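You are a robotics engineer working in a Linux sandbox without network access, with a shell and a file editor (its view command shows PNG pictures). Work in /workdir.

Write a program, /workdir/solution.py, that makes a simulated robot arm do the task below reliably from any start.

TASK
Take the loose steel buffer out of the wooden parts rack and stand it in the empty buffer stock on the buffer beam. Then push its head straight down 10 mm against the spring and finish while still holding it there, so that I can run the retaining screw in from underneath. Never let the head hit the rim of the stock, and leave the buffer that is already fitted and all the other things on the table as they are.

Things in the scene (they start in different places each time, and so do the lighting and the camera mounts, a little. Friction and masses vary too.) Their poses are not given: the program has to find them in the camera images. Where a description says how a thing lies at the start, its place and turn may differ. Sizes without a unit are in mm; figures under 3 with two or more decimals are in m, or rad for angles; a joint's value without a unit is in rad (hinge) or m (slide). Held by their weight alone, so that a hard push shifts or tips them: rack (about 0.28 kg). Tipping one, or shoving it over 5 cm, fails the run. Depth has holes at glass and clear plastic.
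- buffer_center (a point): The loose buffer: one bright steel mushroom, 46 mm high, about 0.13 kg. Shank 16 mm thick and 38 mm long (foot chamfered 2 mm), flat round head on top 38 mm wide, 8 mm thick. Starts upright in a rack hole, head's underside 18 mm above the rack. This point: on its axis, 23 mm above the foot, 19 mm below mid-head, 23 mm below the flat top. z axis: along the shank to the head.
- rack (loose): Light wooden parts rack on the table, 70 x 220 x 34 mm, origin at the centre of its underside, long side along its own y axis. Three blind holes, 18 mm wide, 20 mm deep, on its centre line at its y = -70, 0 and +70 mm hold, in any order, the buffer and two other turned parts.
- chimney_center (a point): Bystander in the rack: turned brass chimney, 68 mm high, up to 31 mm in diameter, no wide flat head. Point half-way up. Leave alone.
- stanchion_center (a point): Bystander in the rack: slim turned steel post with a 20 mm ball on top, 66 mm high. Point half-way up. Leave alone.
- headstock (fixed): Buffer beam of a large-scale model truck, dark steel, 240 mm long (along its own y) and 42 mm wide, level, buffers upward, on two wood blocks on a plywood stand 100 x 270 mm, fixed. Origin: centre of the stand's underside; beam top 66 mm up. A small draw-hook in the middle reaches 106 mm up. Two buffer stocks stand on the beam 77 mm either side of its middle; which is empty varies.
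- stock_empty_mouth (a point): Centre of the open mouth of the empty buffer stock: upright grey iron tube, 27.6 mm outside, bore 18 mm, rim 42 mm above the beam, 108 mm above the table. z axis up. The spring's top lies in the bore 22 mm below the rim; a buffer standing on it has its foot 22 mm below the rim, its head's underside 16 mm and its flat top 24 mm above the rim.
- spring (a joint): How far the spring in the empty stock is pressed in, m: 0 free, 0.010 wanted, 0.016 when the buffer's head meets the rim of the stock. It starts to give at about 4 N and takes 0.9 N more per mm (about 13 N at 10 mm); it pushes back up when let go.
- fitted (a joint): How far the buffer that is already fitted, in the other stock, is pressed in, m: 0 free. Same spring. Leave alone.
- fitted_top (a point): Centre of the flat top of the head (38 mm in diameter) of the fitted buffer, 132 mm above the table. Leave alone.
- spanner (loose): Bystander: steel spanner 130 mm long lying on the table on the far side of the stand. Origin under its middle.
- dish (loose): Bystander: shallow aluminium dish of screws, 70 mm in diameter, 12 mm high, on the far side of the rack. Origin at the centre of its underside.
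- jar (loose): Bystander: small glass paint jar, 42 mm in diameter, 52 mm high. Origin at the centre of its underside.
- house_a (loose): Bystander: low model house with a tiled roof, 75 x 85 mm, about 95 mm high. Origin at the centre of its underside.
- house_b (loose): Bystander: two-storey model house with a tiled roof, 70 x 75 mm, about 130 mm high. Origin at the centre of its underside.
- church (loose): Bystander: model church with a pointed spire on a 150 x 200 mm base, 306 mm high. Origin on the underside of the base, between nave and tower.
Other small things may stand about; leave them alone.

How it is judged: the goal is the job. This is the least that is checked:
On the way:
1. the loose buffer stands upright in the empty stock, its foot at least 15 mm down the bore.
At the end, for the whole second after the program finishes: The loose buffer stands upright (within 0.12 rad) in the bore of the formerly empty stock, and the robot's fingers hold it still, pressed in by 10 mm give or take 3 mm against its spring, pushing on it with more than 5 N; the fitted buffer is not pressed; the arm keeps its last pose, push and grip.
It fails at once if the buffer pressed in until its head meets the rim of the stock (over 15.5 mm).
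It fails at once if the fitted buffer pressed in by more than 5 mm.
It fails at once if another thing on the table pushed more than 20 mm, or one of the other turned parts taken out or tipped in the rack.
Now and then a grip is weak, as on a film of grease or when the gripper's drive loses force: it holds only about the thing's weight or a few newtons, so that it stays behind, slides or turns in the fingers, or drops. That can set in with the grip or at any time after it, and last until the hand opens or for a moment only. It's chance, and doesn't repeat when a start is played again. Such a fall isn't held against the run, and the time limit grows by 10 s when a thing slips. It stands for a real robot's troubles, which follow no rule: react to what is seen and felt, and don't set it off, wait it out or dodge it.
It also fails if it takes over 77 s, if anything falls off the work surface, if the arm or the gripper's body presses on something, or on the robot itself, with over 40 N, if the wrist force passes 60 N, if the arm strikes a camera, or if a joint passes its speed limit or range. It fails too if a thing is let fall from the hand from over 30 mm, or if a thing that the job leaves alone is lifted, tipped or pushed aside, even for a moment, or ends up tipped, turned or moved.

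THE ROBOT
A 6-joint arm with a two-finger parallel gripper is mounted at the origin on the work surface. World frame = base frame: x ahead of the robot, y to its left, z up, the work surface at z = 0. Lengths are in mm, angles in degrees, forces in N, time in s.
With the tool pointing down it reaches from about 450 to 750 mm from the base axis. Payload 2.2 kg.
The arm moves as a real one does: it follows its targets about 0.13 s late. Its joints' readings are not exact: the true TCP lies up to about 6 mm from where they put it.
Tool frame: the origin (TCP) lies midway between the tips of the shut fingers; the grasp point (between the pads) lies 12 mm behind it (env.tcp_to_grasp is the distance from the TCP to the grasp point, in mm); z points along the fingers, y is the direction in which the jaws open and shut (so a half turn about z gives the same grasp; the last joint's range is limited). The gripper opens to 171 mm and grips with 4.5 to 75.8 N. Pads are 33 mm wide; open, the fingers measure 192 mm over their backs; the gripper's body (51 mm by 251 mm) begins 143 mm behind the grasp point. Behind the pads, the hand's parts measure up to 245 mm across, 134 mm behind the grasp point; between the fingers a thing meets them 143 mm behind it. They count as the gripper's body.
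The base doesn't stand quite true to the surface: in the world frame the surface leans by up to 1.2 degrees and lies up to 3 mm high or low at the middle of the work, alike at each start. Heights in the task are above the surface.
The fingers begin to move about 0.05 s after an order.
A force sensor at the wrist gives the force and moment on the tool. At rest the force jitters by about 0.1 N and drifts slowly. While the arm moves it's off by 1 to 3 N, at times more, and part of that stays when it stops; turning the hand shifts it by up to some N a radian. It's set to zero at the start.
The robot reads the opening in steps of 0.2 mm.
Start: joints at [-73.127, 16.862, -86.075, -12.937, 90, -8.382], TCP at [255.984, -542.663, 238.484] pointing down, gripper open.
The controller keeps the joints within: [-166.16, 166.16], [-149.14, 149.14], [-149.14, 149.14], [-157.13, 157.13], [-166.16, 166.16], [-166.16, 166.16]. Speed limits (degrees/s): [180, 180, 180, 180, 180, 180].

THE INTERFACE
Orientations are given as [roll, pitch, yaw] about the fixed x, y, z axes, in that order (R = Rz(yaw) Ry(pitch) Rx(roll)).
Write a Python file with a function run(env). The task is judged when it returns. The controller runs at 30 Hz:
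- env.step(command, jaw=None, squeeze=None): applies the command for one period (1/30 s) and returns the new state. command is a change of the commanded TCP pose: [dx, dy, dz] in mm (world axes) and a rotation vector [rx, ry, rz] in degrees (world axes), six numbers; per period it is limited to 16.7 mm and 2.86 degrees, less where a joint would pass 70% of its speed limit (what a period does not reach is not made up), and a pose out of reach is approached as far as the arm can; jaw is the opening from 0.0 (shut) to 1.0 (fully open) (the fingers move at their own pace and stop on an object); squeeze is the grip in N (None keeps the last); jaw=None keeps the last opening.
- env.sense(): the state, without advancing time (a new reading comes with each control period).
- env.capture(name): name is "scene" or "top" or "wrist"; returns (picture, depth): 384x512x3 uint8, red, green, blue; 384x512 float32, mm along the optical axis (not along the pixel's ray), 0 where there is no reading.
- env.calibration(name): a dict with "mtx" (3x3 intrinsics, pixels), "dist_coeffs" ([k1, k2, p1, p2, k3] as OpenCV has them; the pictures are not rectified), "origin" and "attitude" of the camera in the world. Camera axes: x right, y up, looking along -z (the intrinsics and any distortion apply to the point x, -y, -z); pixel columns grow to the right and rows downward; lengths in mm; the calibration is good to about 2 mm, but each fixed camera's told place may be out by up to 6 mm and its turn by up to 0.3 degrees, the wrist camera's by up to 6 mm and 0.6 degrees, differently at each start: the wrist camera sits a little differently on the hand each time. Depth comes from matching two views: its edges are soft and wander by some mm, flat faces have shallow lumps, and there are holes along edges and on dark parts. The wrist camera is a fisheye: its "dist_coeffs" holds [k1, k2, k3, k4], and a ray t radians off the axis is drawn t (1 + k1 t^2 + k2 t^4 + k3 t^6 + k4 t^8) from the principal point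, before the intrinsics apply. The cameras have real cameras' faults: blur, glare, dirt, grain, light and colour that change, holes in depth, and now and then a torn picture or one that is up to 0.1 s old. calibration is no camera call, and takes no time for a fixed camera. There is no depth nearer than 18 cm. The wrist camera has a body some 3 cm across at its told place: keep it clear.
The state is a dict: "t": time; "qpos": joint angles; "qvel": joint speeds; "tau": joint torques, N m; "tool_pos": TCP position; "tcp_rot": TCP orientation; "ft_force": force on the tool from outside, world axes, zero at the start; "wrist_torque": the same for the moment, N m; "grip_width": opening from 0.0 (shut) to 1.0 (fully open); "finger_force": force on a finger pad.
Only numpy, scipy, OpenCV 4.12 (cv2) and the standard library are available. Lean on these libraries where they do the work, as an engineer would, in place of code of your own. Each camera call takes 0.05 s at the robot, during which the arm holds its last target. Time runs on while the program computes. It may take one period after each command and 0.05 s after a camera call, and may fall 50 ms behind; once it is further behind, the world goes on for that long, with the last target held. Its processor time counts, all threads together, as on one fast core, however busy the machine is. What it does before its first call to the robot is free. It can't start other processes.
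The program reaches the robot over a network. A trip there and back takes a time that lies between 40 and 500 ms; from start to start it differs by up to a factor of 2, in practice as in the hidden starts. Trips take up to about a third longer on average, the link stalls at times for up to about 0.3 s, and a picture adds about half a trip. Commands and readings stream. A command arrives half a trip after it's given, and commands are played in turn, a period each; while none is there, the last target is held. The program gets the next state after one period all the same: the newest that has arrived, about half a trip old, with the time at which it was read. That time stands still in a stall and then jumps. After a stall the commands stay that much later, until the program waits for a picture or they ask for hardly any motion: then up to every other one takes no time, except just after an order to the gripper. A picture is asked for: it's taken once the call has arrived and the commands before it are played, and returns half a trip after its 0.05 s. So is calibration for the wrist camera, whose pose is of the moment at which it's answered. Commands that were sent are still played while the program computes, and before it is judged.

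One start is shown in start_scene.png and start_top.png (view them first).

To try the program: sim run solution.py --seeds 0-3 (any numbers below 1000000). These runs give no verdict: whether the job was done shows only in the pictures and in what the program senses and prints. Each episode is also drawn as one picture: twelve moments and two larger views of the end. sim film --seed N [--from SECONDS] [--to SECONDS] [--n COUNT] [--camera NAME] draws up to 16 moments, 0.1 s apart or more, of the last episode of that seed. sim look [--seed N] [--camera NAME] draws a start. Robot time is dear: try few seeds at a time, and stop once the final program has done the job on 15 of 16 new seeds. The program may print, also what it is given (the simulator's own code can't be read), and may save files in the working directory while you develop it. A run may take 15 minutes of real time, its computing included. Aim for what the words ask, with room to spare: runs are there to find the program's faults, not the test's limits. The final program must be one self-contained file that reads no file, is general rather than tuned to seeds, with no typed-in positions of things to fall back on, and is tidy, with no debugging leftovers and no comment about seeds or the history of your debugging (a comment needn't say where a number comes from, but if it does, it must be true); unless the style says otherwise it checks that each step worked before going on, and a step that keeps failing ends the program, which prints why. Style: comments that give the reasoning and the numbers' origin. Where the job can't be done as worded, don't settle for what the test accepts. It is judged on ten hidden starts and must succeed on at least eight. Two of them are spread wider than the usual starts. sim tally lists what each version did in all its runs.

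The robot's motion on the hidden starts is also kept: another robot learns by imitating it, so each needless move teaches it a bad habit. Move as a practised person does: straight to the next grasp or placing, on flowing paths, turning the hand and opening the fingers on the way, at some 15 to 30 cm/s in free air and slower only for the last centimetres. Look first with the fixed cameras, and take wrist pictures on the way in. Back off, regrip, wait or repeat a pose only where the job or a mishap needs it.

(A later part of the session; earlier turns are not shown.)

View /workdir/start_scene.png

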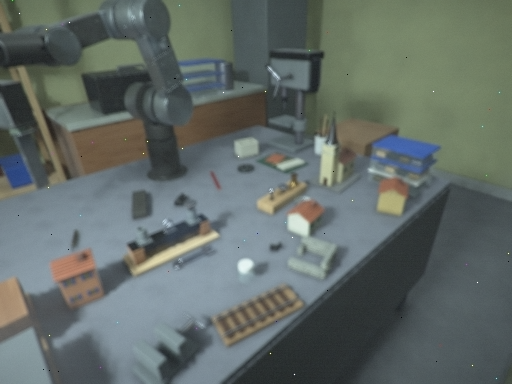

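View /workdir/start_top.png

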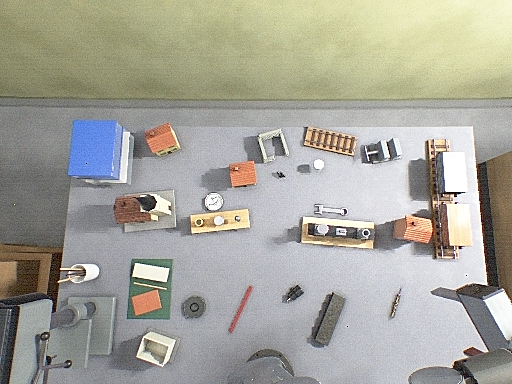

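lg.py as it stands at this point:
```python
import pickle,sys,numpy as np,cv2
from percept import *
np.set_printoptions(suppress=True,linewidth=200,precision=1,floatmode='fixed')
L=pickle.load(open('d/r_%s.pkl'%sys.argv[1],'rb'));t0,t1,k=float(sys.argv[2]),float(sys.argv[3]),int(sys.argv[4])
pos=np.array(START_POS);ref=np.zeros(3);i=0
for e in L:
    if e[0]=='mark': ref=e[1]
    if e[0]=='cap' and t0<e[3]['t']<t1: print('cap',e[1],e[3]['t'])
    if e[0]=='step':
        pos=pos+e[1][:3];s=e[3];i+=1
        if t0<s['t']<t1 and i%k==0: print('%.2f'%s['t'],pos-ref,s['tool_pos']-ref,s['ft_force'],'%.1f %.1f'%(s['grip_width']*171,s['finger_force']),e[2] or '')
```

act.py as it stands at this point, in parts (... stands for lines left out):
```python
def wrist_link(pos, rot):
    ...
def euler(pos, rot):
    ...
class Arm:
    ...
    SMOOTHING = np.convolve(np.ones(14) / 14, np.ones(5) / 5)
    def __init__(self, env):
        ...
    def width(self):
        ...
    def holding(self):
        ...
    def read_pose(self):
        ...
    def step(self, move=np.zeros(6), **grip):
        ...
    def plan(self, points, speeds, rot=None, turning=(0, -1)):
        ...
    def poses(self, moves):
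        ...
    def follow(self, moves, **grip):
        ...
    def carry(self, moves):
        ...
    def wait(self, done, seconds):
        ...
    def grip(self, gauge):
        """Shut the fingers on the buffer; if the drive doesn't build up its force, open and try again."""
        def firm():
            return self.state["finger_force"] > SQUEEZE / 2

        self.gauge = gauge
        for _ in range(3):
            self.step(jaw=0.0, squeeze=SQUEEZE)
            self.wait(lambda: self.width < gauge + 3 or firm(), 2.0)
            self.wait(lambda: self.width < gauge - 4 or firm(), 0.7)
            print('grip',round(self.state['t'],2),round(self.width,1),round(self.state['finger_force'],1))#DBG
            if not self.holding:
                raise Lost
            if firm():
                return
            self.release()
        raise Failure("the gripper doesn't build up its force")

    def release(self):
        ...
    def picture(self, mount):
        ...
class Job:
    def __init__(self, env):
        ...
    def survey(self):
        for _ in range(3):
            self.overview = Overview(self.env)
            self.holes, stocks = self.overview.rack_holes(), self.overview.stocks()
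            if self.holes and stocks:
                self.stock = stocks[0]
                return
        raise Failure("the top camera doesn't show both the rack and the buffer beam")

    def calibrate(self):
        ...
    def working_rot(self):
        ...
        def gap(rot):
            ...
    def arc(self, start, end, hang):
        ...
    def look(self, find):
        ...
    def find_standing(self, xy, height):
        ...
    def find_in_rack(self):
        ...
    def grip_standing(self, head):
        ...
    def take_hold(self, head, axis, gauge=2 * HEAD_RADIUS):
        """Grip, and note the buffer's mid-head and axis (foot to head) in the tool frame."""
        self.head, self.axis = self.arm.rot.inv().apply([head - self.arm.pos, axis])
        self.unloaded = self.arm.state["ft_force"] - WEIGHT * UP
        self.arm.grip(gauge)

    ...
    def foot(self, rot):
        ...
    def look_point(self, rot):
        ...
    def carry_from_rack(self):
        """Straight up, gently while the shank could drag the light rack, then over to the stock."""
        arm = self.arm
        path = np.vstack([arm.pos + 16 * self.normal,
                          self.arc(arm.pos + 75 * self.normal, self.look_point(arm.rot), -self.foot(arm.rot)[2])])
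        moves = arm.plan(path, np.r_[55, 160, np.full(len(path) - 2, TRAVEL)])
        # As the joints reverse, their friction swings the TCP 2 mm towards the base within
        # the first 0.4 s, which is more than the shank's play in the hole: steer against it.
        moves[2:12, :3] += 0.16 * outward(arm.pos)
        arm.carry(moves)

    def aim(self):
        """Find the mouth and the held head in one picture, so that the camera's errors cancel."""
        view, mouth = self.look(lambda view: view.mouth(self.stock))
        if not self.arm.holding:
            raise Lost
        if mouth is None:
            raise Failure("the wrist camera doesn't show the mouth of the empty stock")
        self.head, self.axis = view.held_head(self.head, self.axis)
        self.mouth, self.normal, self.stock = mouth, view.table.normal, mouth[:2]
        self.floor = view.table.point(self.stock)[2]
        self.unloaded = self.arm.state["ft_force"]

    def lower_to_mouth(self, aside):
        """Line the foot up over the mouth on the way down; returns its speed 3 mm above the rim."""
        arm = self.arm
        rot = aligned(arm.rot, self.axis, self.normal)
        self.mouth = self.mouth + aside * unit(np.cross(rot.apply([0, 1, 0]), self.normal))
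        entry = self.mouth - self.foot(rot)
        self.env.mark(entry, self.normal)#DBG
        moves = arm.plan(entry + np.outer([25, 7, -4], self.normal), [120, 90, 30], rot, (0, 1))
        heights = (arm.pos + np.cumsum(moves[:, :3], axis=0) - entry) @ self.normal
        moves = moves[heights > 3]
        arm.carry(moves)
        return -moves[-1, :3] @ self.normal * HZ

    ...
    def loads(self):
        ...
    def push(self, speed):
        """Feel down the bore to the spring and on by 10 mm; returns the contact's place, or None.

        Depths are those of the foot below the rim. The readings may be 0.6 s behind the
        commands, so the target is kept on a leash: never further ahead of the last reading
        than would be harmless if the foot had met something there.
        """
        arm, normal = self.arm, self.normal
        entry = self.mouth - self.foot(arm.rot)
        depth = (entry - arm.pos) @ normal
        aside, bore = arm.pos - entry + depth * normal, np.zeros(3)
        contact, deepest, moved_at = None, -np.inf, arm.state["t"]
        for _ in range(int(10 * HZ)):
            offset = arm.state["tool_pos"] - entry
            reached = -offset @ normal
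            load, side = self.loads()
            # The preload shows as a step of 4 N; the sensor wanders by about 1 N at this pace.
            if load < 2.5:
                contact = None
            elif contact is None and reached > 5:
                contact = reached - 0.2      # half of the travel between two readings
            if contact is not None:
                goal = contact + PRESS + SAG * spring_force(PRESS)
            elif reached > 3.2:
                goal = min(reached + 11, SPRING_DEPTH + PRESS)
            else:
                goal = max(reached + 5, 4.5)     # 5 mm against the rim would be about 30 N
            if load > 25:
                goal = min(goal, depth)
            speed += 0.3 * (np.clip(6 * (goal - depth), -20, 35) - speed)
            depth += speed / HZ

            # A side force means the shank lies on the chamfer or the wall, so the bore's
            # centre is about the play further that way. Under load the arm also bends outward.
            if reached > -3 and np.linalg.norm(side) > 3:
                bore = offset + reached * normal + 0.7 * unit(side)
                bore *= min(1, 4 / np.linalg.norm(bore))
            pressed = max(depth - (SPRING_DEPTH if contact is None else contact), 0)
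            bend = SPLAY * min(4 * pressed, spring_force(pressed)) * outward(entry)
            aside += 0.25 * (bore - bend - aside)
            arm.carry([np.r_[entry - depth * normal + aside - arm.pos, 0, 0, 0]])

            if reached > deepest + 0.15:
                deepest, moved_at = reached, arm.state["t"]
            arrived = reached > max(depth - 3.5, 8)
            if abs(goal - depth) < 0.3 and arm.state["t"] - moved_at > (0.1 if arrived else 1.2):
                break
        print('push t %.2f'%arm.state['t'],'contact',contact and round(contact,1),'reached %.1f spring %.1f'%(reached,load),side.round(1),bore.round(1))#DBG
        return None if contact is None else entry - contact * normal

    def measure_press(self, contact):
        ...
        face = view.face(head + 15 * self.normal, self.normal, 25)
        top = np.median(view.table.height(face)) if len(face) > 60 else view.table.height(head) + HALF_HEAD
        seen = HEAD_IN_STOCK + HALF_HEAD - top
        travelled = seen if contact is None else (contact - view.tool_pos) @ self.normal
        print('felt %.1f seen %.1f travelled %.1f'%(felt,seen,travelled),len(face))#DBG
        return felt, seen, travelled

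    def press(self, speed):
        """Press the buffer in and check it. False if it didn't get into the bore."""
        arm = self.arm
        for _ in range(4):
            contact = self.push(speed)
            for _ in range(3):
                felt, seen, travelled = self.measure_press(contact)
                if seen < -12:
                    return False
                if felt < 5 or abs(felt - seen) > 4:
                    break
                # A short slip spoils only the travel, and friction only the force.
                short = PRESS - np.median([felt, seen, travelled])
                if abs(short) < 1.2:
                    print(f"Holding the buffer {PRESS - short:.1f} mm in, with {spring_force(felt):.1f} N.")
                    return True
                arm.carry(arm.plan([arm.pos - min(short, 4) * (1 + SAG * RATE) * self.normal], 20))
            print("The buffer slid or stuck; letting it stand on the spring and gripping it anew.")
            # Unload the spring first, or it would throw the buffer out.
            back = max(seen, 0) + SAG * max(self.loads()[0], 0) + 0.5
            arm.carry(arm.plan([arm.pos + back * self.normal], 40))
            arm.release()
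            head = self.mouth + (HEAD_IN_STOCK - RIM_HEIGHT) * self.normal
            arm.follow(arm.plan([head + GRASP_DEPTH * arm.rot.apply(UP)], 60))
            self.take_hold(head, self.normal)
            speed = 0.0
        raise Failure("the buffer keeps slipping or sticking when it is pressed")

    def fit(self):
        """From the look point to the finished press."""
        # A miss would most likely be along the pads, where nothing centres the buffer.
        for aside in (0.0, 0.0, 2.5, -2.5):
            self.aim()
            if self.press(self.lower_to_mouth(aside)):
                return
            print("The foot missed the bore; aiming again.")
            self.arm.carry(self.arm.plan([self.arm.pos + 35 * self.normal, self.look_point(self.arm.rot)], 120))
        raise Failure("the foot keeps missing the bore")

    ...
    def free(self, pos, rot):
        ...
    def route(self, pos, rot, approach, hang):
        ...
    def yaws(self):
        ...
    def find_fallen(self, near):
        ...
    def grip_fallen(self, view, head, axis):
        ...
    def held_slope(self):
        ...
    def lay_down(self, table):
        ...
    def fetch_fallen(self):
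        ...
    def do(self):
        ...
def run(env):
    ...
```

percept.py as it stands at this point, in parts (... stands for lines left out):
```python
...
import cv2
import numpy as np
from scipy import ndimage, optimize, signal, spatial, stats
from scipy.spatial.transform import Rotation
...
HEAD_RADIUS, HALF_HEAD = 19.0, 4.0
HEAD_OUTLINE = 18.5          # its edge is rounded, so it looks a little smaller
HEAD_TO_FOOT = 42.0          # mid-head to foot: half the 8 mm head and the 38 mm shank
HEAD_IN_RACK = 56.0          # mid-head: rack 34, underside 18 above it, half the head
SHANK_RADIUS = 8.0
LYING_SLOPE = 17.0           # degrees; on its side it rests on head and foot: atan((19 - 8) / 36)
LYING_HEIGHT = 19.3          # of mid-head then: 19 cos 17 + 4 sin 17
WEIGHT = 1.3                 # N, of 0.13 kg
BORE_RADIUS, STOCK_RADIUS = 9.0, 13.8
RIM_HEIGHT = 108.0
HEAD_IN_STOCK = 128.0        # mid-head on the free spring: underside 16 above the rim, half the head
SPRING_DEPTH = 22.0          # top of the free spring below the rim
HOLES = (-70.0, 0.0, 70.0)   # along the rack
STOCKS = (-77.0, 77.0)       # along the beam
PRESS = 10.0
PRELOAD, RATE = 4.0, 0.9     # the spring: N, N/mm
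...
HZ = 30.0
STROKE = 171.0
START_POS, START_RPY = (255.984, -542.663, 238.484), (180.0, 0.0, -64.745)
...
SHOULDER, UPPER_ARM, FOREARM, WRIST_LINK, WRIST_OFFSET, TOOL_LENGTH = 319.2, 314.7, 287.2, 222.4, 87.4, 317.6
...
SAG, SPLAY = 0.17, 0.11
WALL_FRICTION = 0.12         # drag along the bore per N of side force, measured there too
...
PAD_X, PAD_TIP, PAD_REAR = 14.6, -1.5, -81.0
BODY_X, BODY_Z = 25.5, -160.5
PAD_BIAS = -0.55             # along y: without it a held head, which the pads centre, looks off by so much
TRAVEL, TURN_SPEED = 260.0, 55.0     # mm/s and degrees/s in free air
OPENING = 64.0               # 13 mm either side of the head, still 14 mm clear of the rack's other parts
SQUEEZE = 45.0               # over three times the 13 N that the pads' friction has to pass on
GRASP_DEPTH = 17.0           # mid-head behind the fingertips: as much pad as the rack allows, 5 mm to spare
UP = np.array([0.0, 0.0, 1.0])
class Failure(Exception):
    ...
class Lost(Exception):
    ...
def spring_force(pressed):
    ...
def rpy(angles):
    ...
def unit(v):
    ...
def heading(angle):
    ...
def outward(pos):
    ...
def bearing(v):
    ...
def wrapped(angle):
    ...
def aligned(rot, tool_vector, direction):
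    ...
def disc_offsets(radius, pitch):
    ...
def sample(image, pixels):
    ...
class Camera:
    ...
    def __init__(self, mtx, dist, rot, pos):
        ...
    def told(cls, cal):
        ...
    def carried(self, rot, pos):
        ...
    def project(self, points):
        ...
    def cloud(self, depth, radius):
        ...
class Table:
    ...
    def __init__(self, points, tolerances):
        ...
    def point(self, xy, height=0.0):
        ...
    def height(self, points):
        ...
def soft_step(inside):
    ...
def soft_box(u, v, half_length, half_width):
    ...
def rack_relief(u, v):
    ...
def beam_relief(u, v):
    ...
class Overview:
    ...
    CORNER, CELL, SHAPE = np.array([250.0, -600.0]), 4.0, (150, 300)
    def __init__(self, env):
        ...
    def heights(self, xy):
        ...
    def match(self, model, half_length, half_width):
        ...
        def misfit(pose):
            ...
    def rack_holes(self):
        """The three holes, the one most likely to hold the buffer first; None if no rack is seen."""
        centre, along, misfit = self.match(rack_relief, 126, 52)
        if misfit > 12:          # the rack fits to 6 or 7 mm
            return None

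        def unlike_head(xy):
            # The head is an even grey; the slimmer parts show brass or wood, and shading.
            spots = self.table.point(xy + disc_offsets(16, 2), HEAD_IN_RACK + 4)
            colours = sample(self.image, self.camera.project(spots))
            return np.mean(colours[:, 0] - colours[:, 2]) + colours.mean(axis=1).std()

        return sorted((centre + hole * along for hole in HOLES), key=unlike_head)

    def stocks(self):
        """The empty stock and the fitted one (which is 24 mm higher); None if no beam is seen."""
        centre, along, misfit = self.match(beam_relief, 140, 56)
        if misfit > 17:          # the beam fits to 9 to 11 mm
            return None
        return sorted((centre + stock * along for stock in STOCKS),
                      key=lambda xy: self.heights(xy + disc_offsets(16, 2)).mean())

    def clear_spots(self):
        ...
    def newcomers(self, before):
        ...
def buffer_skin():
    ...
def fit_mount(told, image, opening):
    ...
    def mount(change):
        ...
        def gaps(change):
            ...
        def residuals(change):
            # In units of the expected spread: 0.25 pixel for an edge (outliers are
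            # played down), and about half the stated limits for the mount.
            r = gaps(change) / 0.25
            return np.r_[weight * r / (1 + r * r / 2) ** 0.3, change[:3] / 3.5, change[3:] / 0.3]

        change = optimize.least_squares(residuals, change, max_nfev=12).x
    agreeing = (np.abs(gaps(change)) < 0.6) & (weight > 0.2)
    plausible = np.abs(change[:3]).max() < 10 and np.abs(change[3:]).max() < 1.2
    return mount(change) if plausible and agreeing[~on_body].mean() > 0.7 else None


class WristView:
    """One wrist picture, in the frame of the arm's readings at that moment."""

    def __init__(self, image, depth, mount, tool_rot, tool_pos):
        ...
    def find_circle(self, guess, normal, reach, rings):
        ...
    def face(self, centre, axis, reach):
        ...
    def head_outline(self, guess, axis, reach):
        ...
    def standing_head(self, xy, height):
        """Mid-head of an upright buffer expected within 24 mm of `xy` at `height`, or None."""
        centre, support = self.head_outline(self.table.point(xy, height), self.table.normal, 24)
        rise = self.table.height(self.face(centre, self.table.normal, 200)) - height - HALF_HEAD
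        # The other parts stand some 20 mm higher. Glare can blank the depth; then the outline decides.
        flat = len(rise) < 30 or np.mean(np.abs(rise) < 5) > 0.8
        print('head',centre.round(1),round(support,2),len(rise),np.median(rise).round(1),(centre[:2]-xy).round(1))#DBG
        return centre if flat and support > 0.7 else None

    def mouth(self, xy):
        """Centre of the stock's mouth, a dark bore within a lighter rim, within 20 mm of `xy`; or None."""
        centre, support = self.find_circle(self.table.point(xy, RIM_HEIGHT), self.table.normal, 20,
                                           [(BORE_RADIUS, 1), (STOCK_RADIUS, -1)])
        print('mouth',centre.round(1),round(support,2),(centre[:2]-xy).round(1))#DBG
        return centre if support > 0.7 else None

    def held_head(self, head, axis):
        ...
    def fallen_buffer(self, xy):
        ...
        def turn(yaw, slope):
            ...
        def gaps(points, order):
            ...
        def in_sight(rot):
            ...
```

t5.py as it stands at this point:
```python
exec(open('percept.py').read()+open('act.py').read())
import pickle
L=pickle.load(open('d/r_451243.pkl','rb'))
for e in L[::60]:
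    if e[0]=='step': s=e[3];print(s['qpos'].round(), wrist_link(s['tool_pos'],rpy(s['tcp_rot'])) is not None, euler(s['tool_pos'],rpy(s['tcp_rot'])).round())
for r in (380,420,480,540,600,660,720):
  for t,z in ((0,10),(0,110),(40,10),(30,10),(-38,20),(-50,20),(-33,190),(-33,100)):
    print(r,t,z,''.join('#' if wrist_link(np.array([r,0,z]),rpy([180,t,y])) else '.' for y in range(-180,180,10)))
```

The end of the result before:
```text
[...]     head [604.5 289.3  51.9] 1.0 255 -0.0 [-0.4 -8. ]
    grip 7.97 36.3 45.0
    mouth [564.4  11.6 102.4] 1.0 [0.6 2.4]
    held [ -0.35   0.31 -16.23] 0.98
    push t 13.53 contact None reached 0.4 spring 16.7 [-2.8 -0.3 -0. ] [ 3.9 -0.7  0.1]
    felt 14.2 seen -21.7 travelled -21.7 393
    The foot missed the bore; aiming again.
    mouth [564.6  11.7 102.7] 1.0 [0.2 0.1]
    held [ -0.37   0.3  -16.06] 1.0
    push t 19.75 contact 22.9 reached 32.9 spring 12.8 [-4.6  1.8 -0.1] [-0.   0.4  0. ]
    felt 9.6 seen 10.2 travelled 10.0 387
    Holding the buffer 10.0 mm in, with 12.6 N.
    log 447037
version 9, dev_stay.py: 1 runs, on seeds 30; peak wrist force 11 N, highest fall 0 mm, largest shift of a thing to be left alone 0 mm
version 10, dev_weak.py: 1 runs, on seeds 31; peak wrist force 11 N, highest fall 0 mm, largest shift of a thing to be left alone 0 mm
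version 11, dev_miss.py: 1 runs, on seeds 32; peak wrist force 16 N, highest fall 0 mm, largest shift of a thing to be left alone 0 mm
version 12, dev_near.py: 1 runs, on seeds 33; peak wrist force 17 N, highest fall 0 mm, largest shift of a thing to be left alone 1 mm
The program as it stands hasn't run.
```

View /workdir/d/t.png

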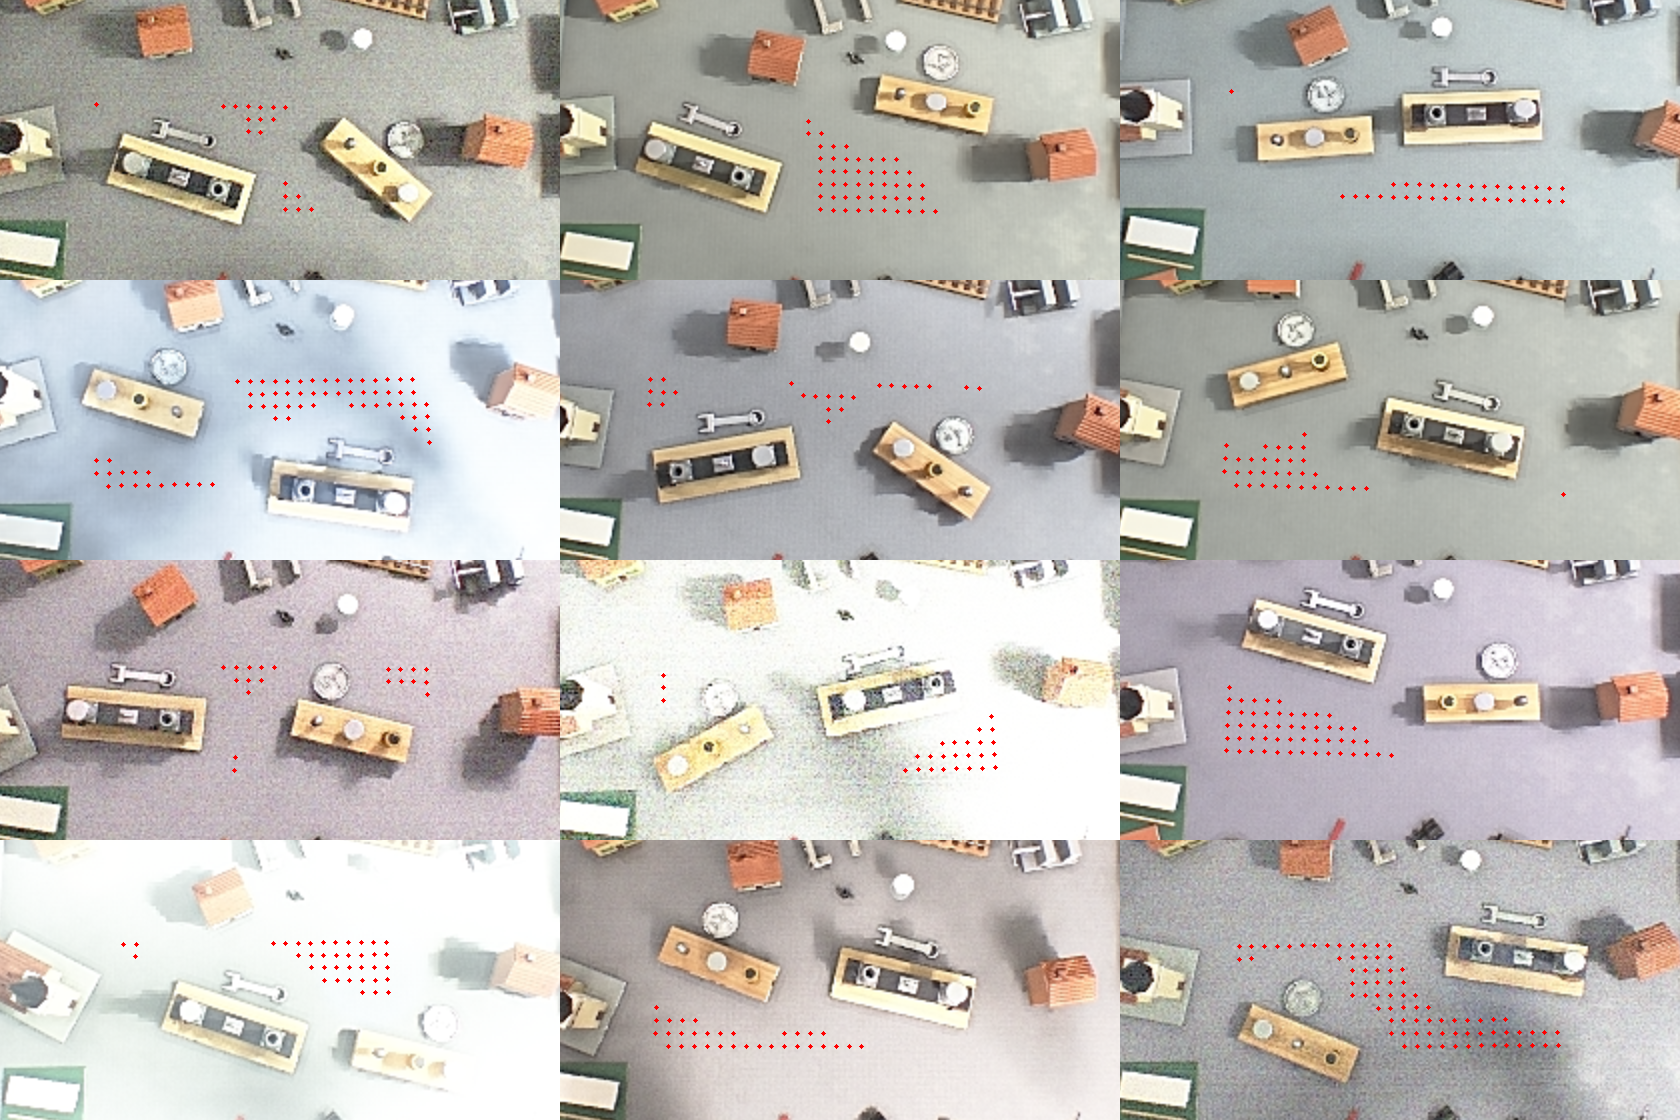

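```bash
cd /workdir; python3 - <<'E'
s=open('lg.py').read().replace("if e[0]=='mark': ref=e[1]","if e[0]=='mark': ref=e[1];print('mark',ref)")
open('lg.py','w').write(s)
E
python3 lg.py 447037 11.3 13.6 2; python3 lg.py 427956 21.5 24 3; python3 lg.py 441449 7 9.5 1 | awk '$NF<44'
```

```text
mark [565.2   9.3 128.1]
11.37 [-3.3  6.9 35.1] [-7.0 15.0 50.5] [-0.5  0.3 -1.3] 36.3 45.0 
11.43 [-2.4  4.8 29.5] [-6.4 14.5 50.3] [-0.1  0.7 -1.1] 36.3 45.0 
11.50 [-1.5  2.8 23.7] [-5.4 13.3 48.8] [-0.2  0.9 -0.6] 36.3 45.0 
11.54 [-0.9  1.4 18.2] [-5.1 12.3 47.0] [ 0.1  0.9 -0.4] 36.3 45.0 
11.62 [-0.4  0.5 13.5] [-4.5  9.9 42.0] [-1.0  1.0 -1.2] 36.3 45.0 
11.70 [-0.2  0.1  9.3] [-3.5  7.4 36.6] [ 0.2  1.0 -0.6] 36.3 45.0 
11.76 [-0.1 -0.0  5.8] [-2.8  5.5 31.8] [ 0.3  0.0 -1.0] 36.3 45.0 
11.83 [-0.1 -0.0  2.9] [-2.0  3.3 25.2] [-0.6 -0.7 -2.4] 36.3 45.0 
11.90 [-0.0 -0.0  0.3] [-1.6  1.8 19.3] [-0.5 -1.1 -1.3] 36.3 45.0 
11.96 [ 0.0  0.0 -1.9] [-1.2  0.9 14.9] [-0.4 -0.7 -2.5] 36.3 45.0 
12.03 [ 0.1  0.0 -3.5] [-0.8  0.3 10.6] [-0.1 -0.2 -2.0] 36.3 45.0 
12.08 [ 0.1  0.0 -4.5] [-0.5  0.1  7.5] [-0.8 -0.3 -1.7] 36.3 45.0 
12.16 [ 0.1  0.0 -5.0] [-0.2  0.1  4.2] [-0.4 -0.4 -1.9] 36.3 45.0 
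12.23 [ 0.1  0.0 -5.1] [0.0 0.1 1.4] [-0.4  0.3 -1.3] 36.3 45.0 
12.29 [ 0.1  0.0 -5.1] [ 0.2  0.1 -0.6] [-3.1 -0.2  4.0] 36.3 45.0 
12.37 [ 0.1  0.0 -5.1] [ 2.0 -0.1 -0.6] [-2.3 -0.4  9.5] 36.3 45.0 
12.43 [ 0.1  0.0 -5.2] [ 3.2 -0.4 -0.4] [-2.5 -0.4 11.5] 36.3 45.0 
12.50 [ 0.1  0.0 -5.3] [ 3.8 -0.5 -0.4] [-2.8 -0.0 12.8] 36.3 45.0 
12.56 [ 0.1  0.0 -5.4] [ 4.0 -0.5 -0.4] [-2.6 -0.2 13.3] 36.3 45.0 
12.63 [ 0.1  0.0 -5.5] [ 4.1 -0.5 -0.4] [-2.9 -0.1 13.2] 36.3 45.0 
12.70 [ 0.1  0.0 -5.5] [ 4.1 -0.6 -0.4] [-3.2 -0.0 13.3] 36.3 45.0 
12.77 [ 0.1  0.0 -5.5] [ 4.2 -0.6 -0.4] [-3.6 -0.2 14.0] 36.3 45.0 
12.83 [ 1.6 -0.3 -5.5] [ 4.2 -0.6 -0.4] [-3.1  0.1 14.2] 36.3 45.0 
12.90 [ 2.5 -0.4 -5.4] [ 4.3 -0.6 -0.4] [-3.3 -0.1 14.6] 36.3 45.0 
12.97 [ 3.0 -0.5 -5.4] [ 4.4 -0.6 -0.4] [-3.4  0.0 14.8] 36.3 45.0 
13.03 [ 3.3 -0.5 -5.4] [ 4.4 -0.6 -0.4] [-3.6 -0.0 14.9] 36.3 45.0 
13.09 [ 3.5 -0.6 -5.4] [ 4.5 -0.6 -0.4] [-3.7 -0.5 15.4] 36.3 45.0 
13.17 [ 3.7 -0.6 -5.4] [ 5.3 -0.7 -0.4] [-2.8 -0.2 16.2] 36.3 45.0 
13.22 [ 3.9 -0.7 -5.4] [ 6.2 -0.9 -0.3] [-3.6 -0.0 15.0] 36.3 45.0 
13.28 [ 3.9 -0.6 -5.4] [ 6.9 -1.0 -0.3] [-3.3 -0.1 15.6] 36.3 45.0 
13.36 [ 4.0 -0.7 -5.4] [ 7.5 -1.1 -0.3] [-3.5 -0.4 15.9] 36.3 45.0 
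13.43 [ 4.0 -0.7 -5.4] [ 7.8 -1.1 -0.3] [-3.5 -0.2 15.9] 36.3 45.0 
13.50 [ 4.0 -0.7 -5.4] [ 8.0 -1.2 -0.3] [-3.2 -0.2 15.7] 36.3 45.0 
13.57 [ 4.0 -0.7 -5.4] [ 8.1 -1.2 -0.3] [-4.1 -0.5 15.9] 36.3 45.0 
mark [564.4  11.4 128.7]
mark [ 538.5 -300.2  125.8]
21.52 [ -0.2   0.8 -22.8] [ -0.3   0.5 -29.2] [ 0.3 -0.6  0.7] 64.0 0.0 
21.62 [ -0.2   0.8 -22.7] [ -0.1   0.5 -25.8] [ 0.3 -0.2  0.3] 64.0 0.0 {'jaw': 0.0, 'squeeze': 45.0}
21.73 [ -0.2   0.8 -22.7] [ -0.0   0.6 -23.7] [-0.4  0.0  0.1] 64.0 0.0 
21.82 [ -0.2   0.8 -22.7] [ -0.1   0.7 -22.9] [-0.2 -0.0 -0.1] 64.0 0.0 
21.93 [ -0.2   0.8 -22.7] [ -0.2   0.8 -22.9] [-0.5 -0.0 -0.2] 58.0 0.0 
22.02 [ -0.2   0.8 -22.7] [ -0.3   0.9 -23.0] [-0.4 -0.3  0.0] 46.2 0.0 
22.12 [ -0.2   0.8 -22.7] [ -0.3   0.8 -22.9] [-0.6  0.4  0.2] 36.3 45.0 
22.23 [ -0.4   0.9 -24.4] [ -0.3   0.8 -22.9] [-0.6 -0.0  0.0] 36.3 45.0 
22.32 [ -0.6   1.0 -27.3] [ -0.3   0.8 -22.9] [-0.3  0.1 -0.6] 36.3 44.1 
22.43 [ -0.9   1.2 -30.2] [ -0.3   0.8 -22.9] [-0.3  0.2 -0.4] 36.3 44.0 
22.52 [ -1.1   1.3 -32.2] [ -0.1   0.7 -22.9] [-0.4  0.3 -1.5] 36.3 44.0 
22.62 [ -1.2   1.4 -33.2] [  1.1  -0.1 -23.3] [-1.5  1.1  3.8] 36.3 44.0 
22.73 [ -1.3   1.5 -34.1] [  0.7   0.2 -26.7] [1.0 0.4 3.7] 36.2 45.0 
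22.82 [ -1.4   1.5 -34.8] [  0.6   0.4 -29.1] [ 0.4 -0.0  6.6] 36.2 45.0 
22.93 [ -1.4   1.6 -35.1] [  0.7   0.3 -30.4] [ 0.3 -0.4  7.9] 36.2 45.0 
23.02 [ -1.5   1.6 -35.1] [  0.7   0.2 -31.0] [-0.2  0.1  8.0] 36.2 45.0 
23.12 [ -1.5   1.6 -35.1] [  0.8   0.2 -31.7] [ 0.2 -0.1  8.5] 36.2 45.0 
23.23 [ -1.5   1.6 -35.0] [  0.8   0.2 -32.1] [ 0.2 -0.1  9.3] 36.2 45.0 
23.32 [ -1.5   1.6 -35.0] [  0.8   0.2 -32.2] [0.2 0.0 9.1] 36.2 45.0 
23.43 [ -1.5   1.6 -35.0] [  0.8   0.2 -32.2] [ 0.2 -0.2  9.2] 36.2 45.0 
23.52 [ -1.5   1.6 -35.0] [  0.8   0.2 -32.2] [ 0.2 -0.2  8.8] 36.2 45.0 
23.62 [ -1.5   1.6 -35.0] [  0.8   0.2 -32.2] [ 0.2 -0.2  9.0] 36.2 45.0 
cap wrist 23.9667
7.03 [563.0  57.1  36.4] [562.4  57.0  33.8] [-0.5  0.5  0.3] 37.2 8.6 
7.07 [563.1  57.1  37.3] [562.2  57.0  33.6] [-0.2  0.1  0.4] 37.4 7.5 
7.11 [563.3  57.1  38.4] [562.2  57.0  33.6] [ 0.1 -0.1  0.3] 37.4 7.3 
7.14 [563.4  57.1  39.8] [562.2  57.0  33.6] [ 0.1 -0.1  0.3] 37.4 7.3 
7.17 [563.5  57.2  41.4] [562.2  57.0  33.6] [-0.1 -0.1  0.2] 37.4 7.3 
7.20 [563.5  57.2  43.4] [562.2  57.0  33.6] [0.1 0.1 0.6] 37.4 7.3 
7.24 [563.5  57.1  45.8] [562.0  57.0  33.5] [ 0.3 -0.3  0.6] 37.4 7.3 
7.28 [563.4  57.1  48.6] [561.6  57.0  33.3] [ 0.0 -0.1  0.4] 37.4 7.3 
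7.30 [563.4  57.1  51.6] [561.4  57.0  33.3] [ 0.2 -0.2 -0.7] 37.4 7.3 
7.34 [563.3  57.1  55.0] [561.1  57.0  33.6] [-0.4 -0.3 -1.0] 37.4 7.3 
7.37 [563.2  57.1  58.6] [561.1  57.0  34.0] [-0.4  0.1 -1.1] 37.4 7.3 
7.41 [563.2  57.1  62.5] [561.5  57.0  35.3] [-0.5 -0.6 -0.6] 37.4 7.3 
cap wrist 9.2167
mark [ 616.0 -103.9  131.4]
mark [612.8 -99.7 131.3]
```

```bash
cd /workdir; python3 - <<'E'
s=open('act.py').read()
s=s.replace('''                goal = contact + PRESS + SAG * spring_force(PRESS)
''','''                # After a slip the step comes anew with the spring still partly in, so the
                # force caps the depth as well, with 2 mm allowed for its own error.
                spring_top = min(contact, reached - (load - PRELOAD) / RATE + 2)
                goal = spring_top + PRESS + SAG * spring_force(PRESS)
''')
s=s.replace("goal = max(reached + 5, 4.5)     # 5 mm against the rim would be about 30 N","goal = max(reached + 5, 4.5)     # 5 mm against the rim make about 15 N")
s=s.replace('''            # A side force means the shank lies on the chamfer or the wall, so the bore's
            # centre is about the play further that way. Under load the arm also bends outward.
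            if reached > -3 and''','''            # In the bore a side force means that the shank lies on the wall, so the centre is
            # most of the 1 mm of play further that way. Under load the arm also bends outward.
            if reached > 3.2 and''')
s=s.replace("pressed = max(depth - (SPRING_DEPTH if contact is None else contact), 0)","pressed = max(depth - (contact or SPRING_DEPTH), 0)")
s=s.replace('''            arrived = reached > max(depth - 3.5, 8)
            if abs(goal - depth) < 0.3 and arm.state["t"] - moved_at > (0.1 if arrived else 1.2):
''','''            # Done when the readings have caught up and stand still, or have long been stuck short of it.
            patience = 0.1 if reached > max(depth - 4, 8) else 0.5 if load > 8 else 1.2
            if abs(goal - depth) < 0.5 and arm.state["t"] - moved_at > patience:
''')
s=s.replace('''            for _ in range(3):
                felt, seen''','''            for tolerance in (1.2, 1.8):        # before and after one correction; 3 mm are allowed
                felt, seen''').replace("if abs(short) < 1.2:","if abs(short) < tolerance:")
s=s.replace('''                arm.carry(arm.plan([arm.pos - min(short, 4) * (1 + SAG * RATE) * self.normal], 20))
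''','''                if tolerance < 1.5:
                    arm.carry(arm.plan([arm.pos - short * (1 + SAG * RATE) * self.normal], 20))
''')
a=s.index("    def press(self");b=s.index("    def fit(self")
s=s[:a]+'''    def trim(self, contact):
        """Check the press and correct it once if need be. Returns whether it is right, and the depth seen."""
        for corrected in (False, True):
            felt, seen, travelled = self.measure_press(contact)
            if felt < 5 or abs(felt - seen) > 4:
                break
            # A short slip spoils only the travel, and friction only the force.
            short = PRESS - np.median([felt, seen, travelled])
            if abs(short) < (1.8 if corrected else 1.2):        # 3 mm are allowed
                print(f"Holding the buffer {PRESS - short:.1f} mm in, with {spring_force(felt):.1f} N.")
                return True, seen
            if not corrected:
                self.arm.carry(self.arm.plan([self.arm.pos - short * (1 + SAG * RATE) * self.normal], 20))
        return False, seen

    def press(self, speed):
        """Press the buffer in and check it. False if it didn't get into the bore."""
        arm = self.arm
        for _ in range(4):
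            right, seen = self.trim(self.push(speed))
            if right or seen < 10 - SPRING_DEPTH:       # less than 10 mm in the bore, it couldn't stand alone
                return right
            print("The buffer slid or stuck; letting it stand on the spring and gripping it anew.")
            # Unload the spring first, or it would throw the buffer out.
            back = max(seen, 0) + SAG * max(self.loads()[0], 0) + 0.5
            arm.carry(arm.plan([arm.pos + back * self.normal], 40))
            arm.release()
            head = self.mouth + (HEAD_IN_STOCK - RIM_HEIGHT) * self.normal
            arm.follow(arm.plan([head + GRASP_DEPTH * arm.rot.apply(UP)], 60))
            self.take_hold(head, self.normal)
            speed = 0.0
        raise Failure("the buffer keeps slipping or sticking when it is pressed")

'''+s[b:]
s=s.replace('''        view, mouth = self.look(lambda view: view.mouth(self.stock))
        if not self.arm.holding:
            raise Lost
        if mouth is None:
            raise Failure''','''        arm = self.arm
        for _ in range(3):
            view = arm.picture(self.mount)
            if not arm.holding:
                raise Lost
            mouth = view.mouth(self.stock)
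            if mouth is not None:
                break
            arm.carry(arm.plan([arm.pos + 25 * UP], 120))       # from higher up the head hides less
        else:
            raise Failure''')
s=s.replace('''        self.unloaded = self.arm.state["ft_force"]

''','''        self.unloaded = arm.state["ft_force"]

''')
s=s.replace("        if misfit > 12","        print('misfit',round(misfit,1))#DBG\n        if misfit > 12")
open('act.py','w').write(s)
s=open('percept.py').read()
s=s.replace("        if misfit > 12","        print('misfit',round(misfit,1))#DBG\n        if misfit > 12").replace("        if misfit > 17","        print('misfit',round(misfit,1))#DBG\n        if misfit > 17")
s=s.replace("self.table.normal, 24)","self.table.normal, 28)").replace("within 24 mm","within 28 mm").replace("self.table.normal, 20,","self.table.normal, 22,").replace("within 20 mm of `xy`","within 22 mm of `xy`")
s=s.replace("    plausible =","    print('agree',agreeing[~on_body].mean().round(2),change.round(1))#DBG\n    plausible =")
open('percept.py','w').write(s)
E
cat > t7.py <<'E'
from percept import *
import pickle,glob,io,contextlib
np.set_printoptions(suppress=True,linewidth=200,precision=1)
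class E:
    def __init__(s,cal,c): s.cal,s.c=cal,c
    def calibration(s,n): return s.cal
    def capture(s,n): return s.c
rng=np.random.default_rng(0)
for f in sorted(glob.glob('d/r_*.pkl')):
    L=pickle.load(open(f,'rb'));c=[e for e in L if e[0]=='cap' and e[1]=='wrist'];cal=[e for e in L if e[0]=='cal' and e[1]=='wrist'][0][2]
    o=io.StringIO()
    with contextlib.redirect_stdout(o):
        a=Overview(E(L[0][2],L[1][2]));a.rack_holes();a.stocks()
        s=c[0][3];inv=rpy(s['tcp_rot']).inv();told=Camera.told(cal).carried(inv,-inv.apply(s['tool_pos']));im=c[0][2][0].astype(np.float32)
        m=fit_mount(told,im,171*s['grip_width'])
    with contextlib.redirect_stdout(io.StringIO()):
        D=[]
        for bad in (im*.5+rng.normal(0,5,im.shape),cv2.GaussianBlur(im,(0,0),1.5),np.clip(im*1.8+40,0,255)):
            m2=fit_mount(told,bad.astype(np.float32),171*s['grip_width']);D.append(m2 and m2.pos-m.pos)
    print(f[4:10],o.getvalue().replace('\n',' '),*D)
E
python3 t7.py
```

```text
414809 misfit 6.4 misfit 9.2 agree 1.0 [ 0.6  1.4  1.8 -0.   0.2  0.2]  [-0.1  0.1 -0. ] [ 0.  -0.2 -0. ] [-0.   0.1  0. ]
417933 misfit 5.9 misfit 10.4 agree 1.0 [-0.7 -0.4 -3.9 -0.2  0.1  0.2]  [ 0.1  0.1 -0.1] [ 0.1  0.1 -0. ] [-0.2  0.   0.4]
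421214 misfit 5.7 misfit 8.8 agree 1.0 [ 3.4 -0.7 -0.8 -0.  -0.2  0.1]  [-0.1 -0.3 -0. ] [-0.1 -0.1 -0. ] [-0.  0. -0.]
423075 misfit 7.0 misfit 9.9 agree 1.0 [ 5.1 -1.4 -1.3  0.3  0.1 -0.2]  [ 0.1  0.1 -0.1] [0.1 0.3 0.2] [-0.5  0.1  0.5]
423723 misfit 6.7 misfit 9.7 agree 1.0 [ 3.8  3.5  1.7 -0.3 -0.3  0.1]  [-0.4  0.2  0.2] [-0.1 -0.4 -0.1] [-0.1  0.   0. ]
425674 misfit 6.6 misfit 10.4 agree 1.0 [ 0.9 -3.1 -1.1  0.2 -0.2 -0. ]  [ 0. -0. -0.] [ 0.1  0.1 -0.1] [-0.5 -0.1  0.4]
426545 misfit 6.7 misfit 10.4 agree 1.0 [ 5.2 -0.4 -0.1  0.3  0.  -0.3]  [-0.1 -0.   0. ] [-0.1  0.  -0. ] [-0.1 -0.1  0.1]
426584 misfit 6.3 misfit 9.5 agree 1.0 [ 1.6 -2.   2.9  0.1 -0.3 -0. ]  [-0.   0.1  0. ] [-0.  -0.1 -0.1] [-0.3 -0.3  0.5]
427355 misfit 6.5 misfit 9.3 agree 1.0 [-3.3 -0.8 -1.5  0.2 -0.1 -0.2]  [-0.2 -0.1  0.1] [ 0.1 -0.1 -0.1] [-0.  0. -0.]
427956 misfit 5.9 misfit 9.7 agree 1.0 [-2.3 -3.5  1.2  0.4  0.1 -0.4]  [0.1 0.  0. ] [ 0.  -0.1  0.1] [ 0. -0.  0.]
431771 misfit 6.6 misfit 11.2 agree 1.0 [ 4.8 -0.2 -0.8 -0.3 -0.4  0.1]  [-0.1  0.1  0. ] [-0.   0.4 -0.1] [-0.3  0.   0.2]
434919 misfit 6.2 misfit 8.7 agree 1.0 [-1.   0.7  4.5 -0.1  0.  -0.1]  [ 0.  -0.1 -0. ] [ 0.1  0.  -0. ] [0. 0. 0.]
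438408 misfit 5.8 misfit 9.9 agree 1.0 [ 1.9 -0.3  5.1  0.2  0.2 -0.3]  [-0.   0.1 -0. ] [-0.1  0.2  0. ] [-0.7  0.   0.7]
438445 misfit 5.8 misfit 10.9 agree 1.0 [-3.4  4.2 -1.  -0.2 -0.2  0.1]  [-0.1 -0.1  0. ] [-0.  -0.1 -0. ] [-0.7 -0.2  0.4]
440648 misfit 6.8 misfit 9.8 agree 1.0 [ 0.5  0.   3.  -0.1  0.1  0.1]  [ 0.  -0.1  0. ] [ 0.1 -0.1 -0.1] [-0. -0. -0.]
441449 misfit 5.9 misfit 11.3 agree 1.0 [ 0.5  1.1  3.3 -0.  -0.  -0.3]  [-0.1  0.1 -0. ] [ 0.2 -0.  -0.1] [-0.  0. -0.]
446780 misfit 7.1 misfit 10.1 agree 1.0 [ 2.2  2.1  2.1  0.2  0.  -0.4]  [ 0.   0.2 -0.1] [ 0.4 -0.3 -0.3] [-0.1 -0.1  0.1]
447037 misfit 6.7 misfit 10.3 agree 1.0 [-4.3  0.5  0.3  0.1 -0.2 -0.3]  [-0.1 -0.1  0. ] [ 0.2 -0.1 -0.1] [-0. -0. -0.]
447499 misfit 6.0 misfit 8.7 agree 1.0 [ 3.3 -0.4  2.6  0.  -0.2 -0. ]  [-0.1  0.1  0.1] [ 0.2 -0.5 -0.4] [ 0.1 -0.  -0. ]
448320 misfit 6.3 misfit 8.9 agree 1.0 [-0.8 -0.   2.4  0.2 -0.1 -0.1]  [-0.  -0.2 -0. ] [ 0.2 -0.2 -0.1] [ 0.1  0.  -0. ]
448561 misfit 5.6 misfit 10.4 agree 1.0 [ 0.1  0.1  2.6 -0.1  0.3  0.1]  [-0.1 -0.4  0.1] [ 0.1 -0.3 -0.1] [ 0.  -0.1 -0. ]
451243 misfit 5.4 misfit 11.1 agree 1.0 [ 1.6 -2.3  3.9  0.3 -0.3 -0.2]  [-0.1 -0.   0. ] [ 0.1 -0.2 -0. ] [-0.2 -0.2  0.2]
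452665 misfit 6.2 misfit 9.0 agree 1.0 [ 5.3  1.4  1.9 -0.1  0.1 -0.2]  [-0.1 -0.1 -0. ] [ 0.  -0.1 -0.1] [-0.3  0.   0.2]
453013 misfit 6.1 misfit 9.6 agree 1.0 [ 4.2  3.5 -2.3 -0.3 -0.   0.1]  [-0.1 -0.1 -0. ] [ 0.1 -0.1 -0.1] [-0.8 -0.1  0.4]
454184 misfit 6.7 misfit 9.2 agree 1.0 [ 1.1 -1.6  4.7 -0.1  0.1  0.1]  [-0.   0.1  0.1] [-0.1  0.   0. ] [-0.3  0.   0.4]
```

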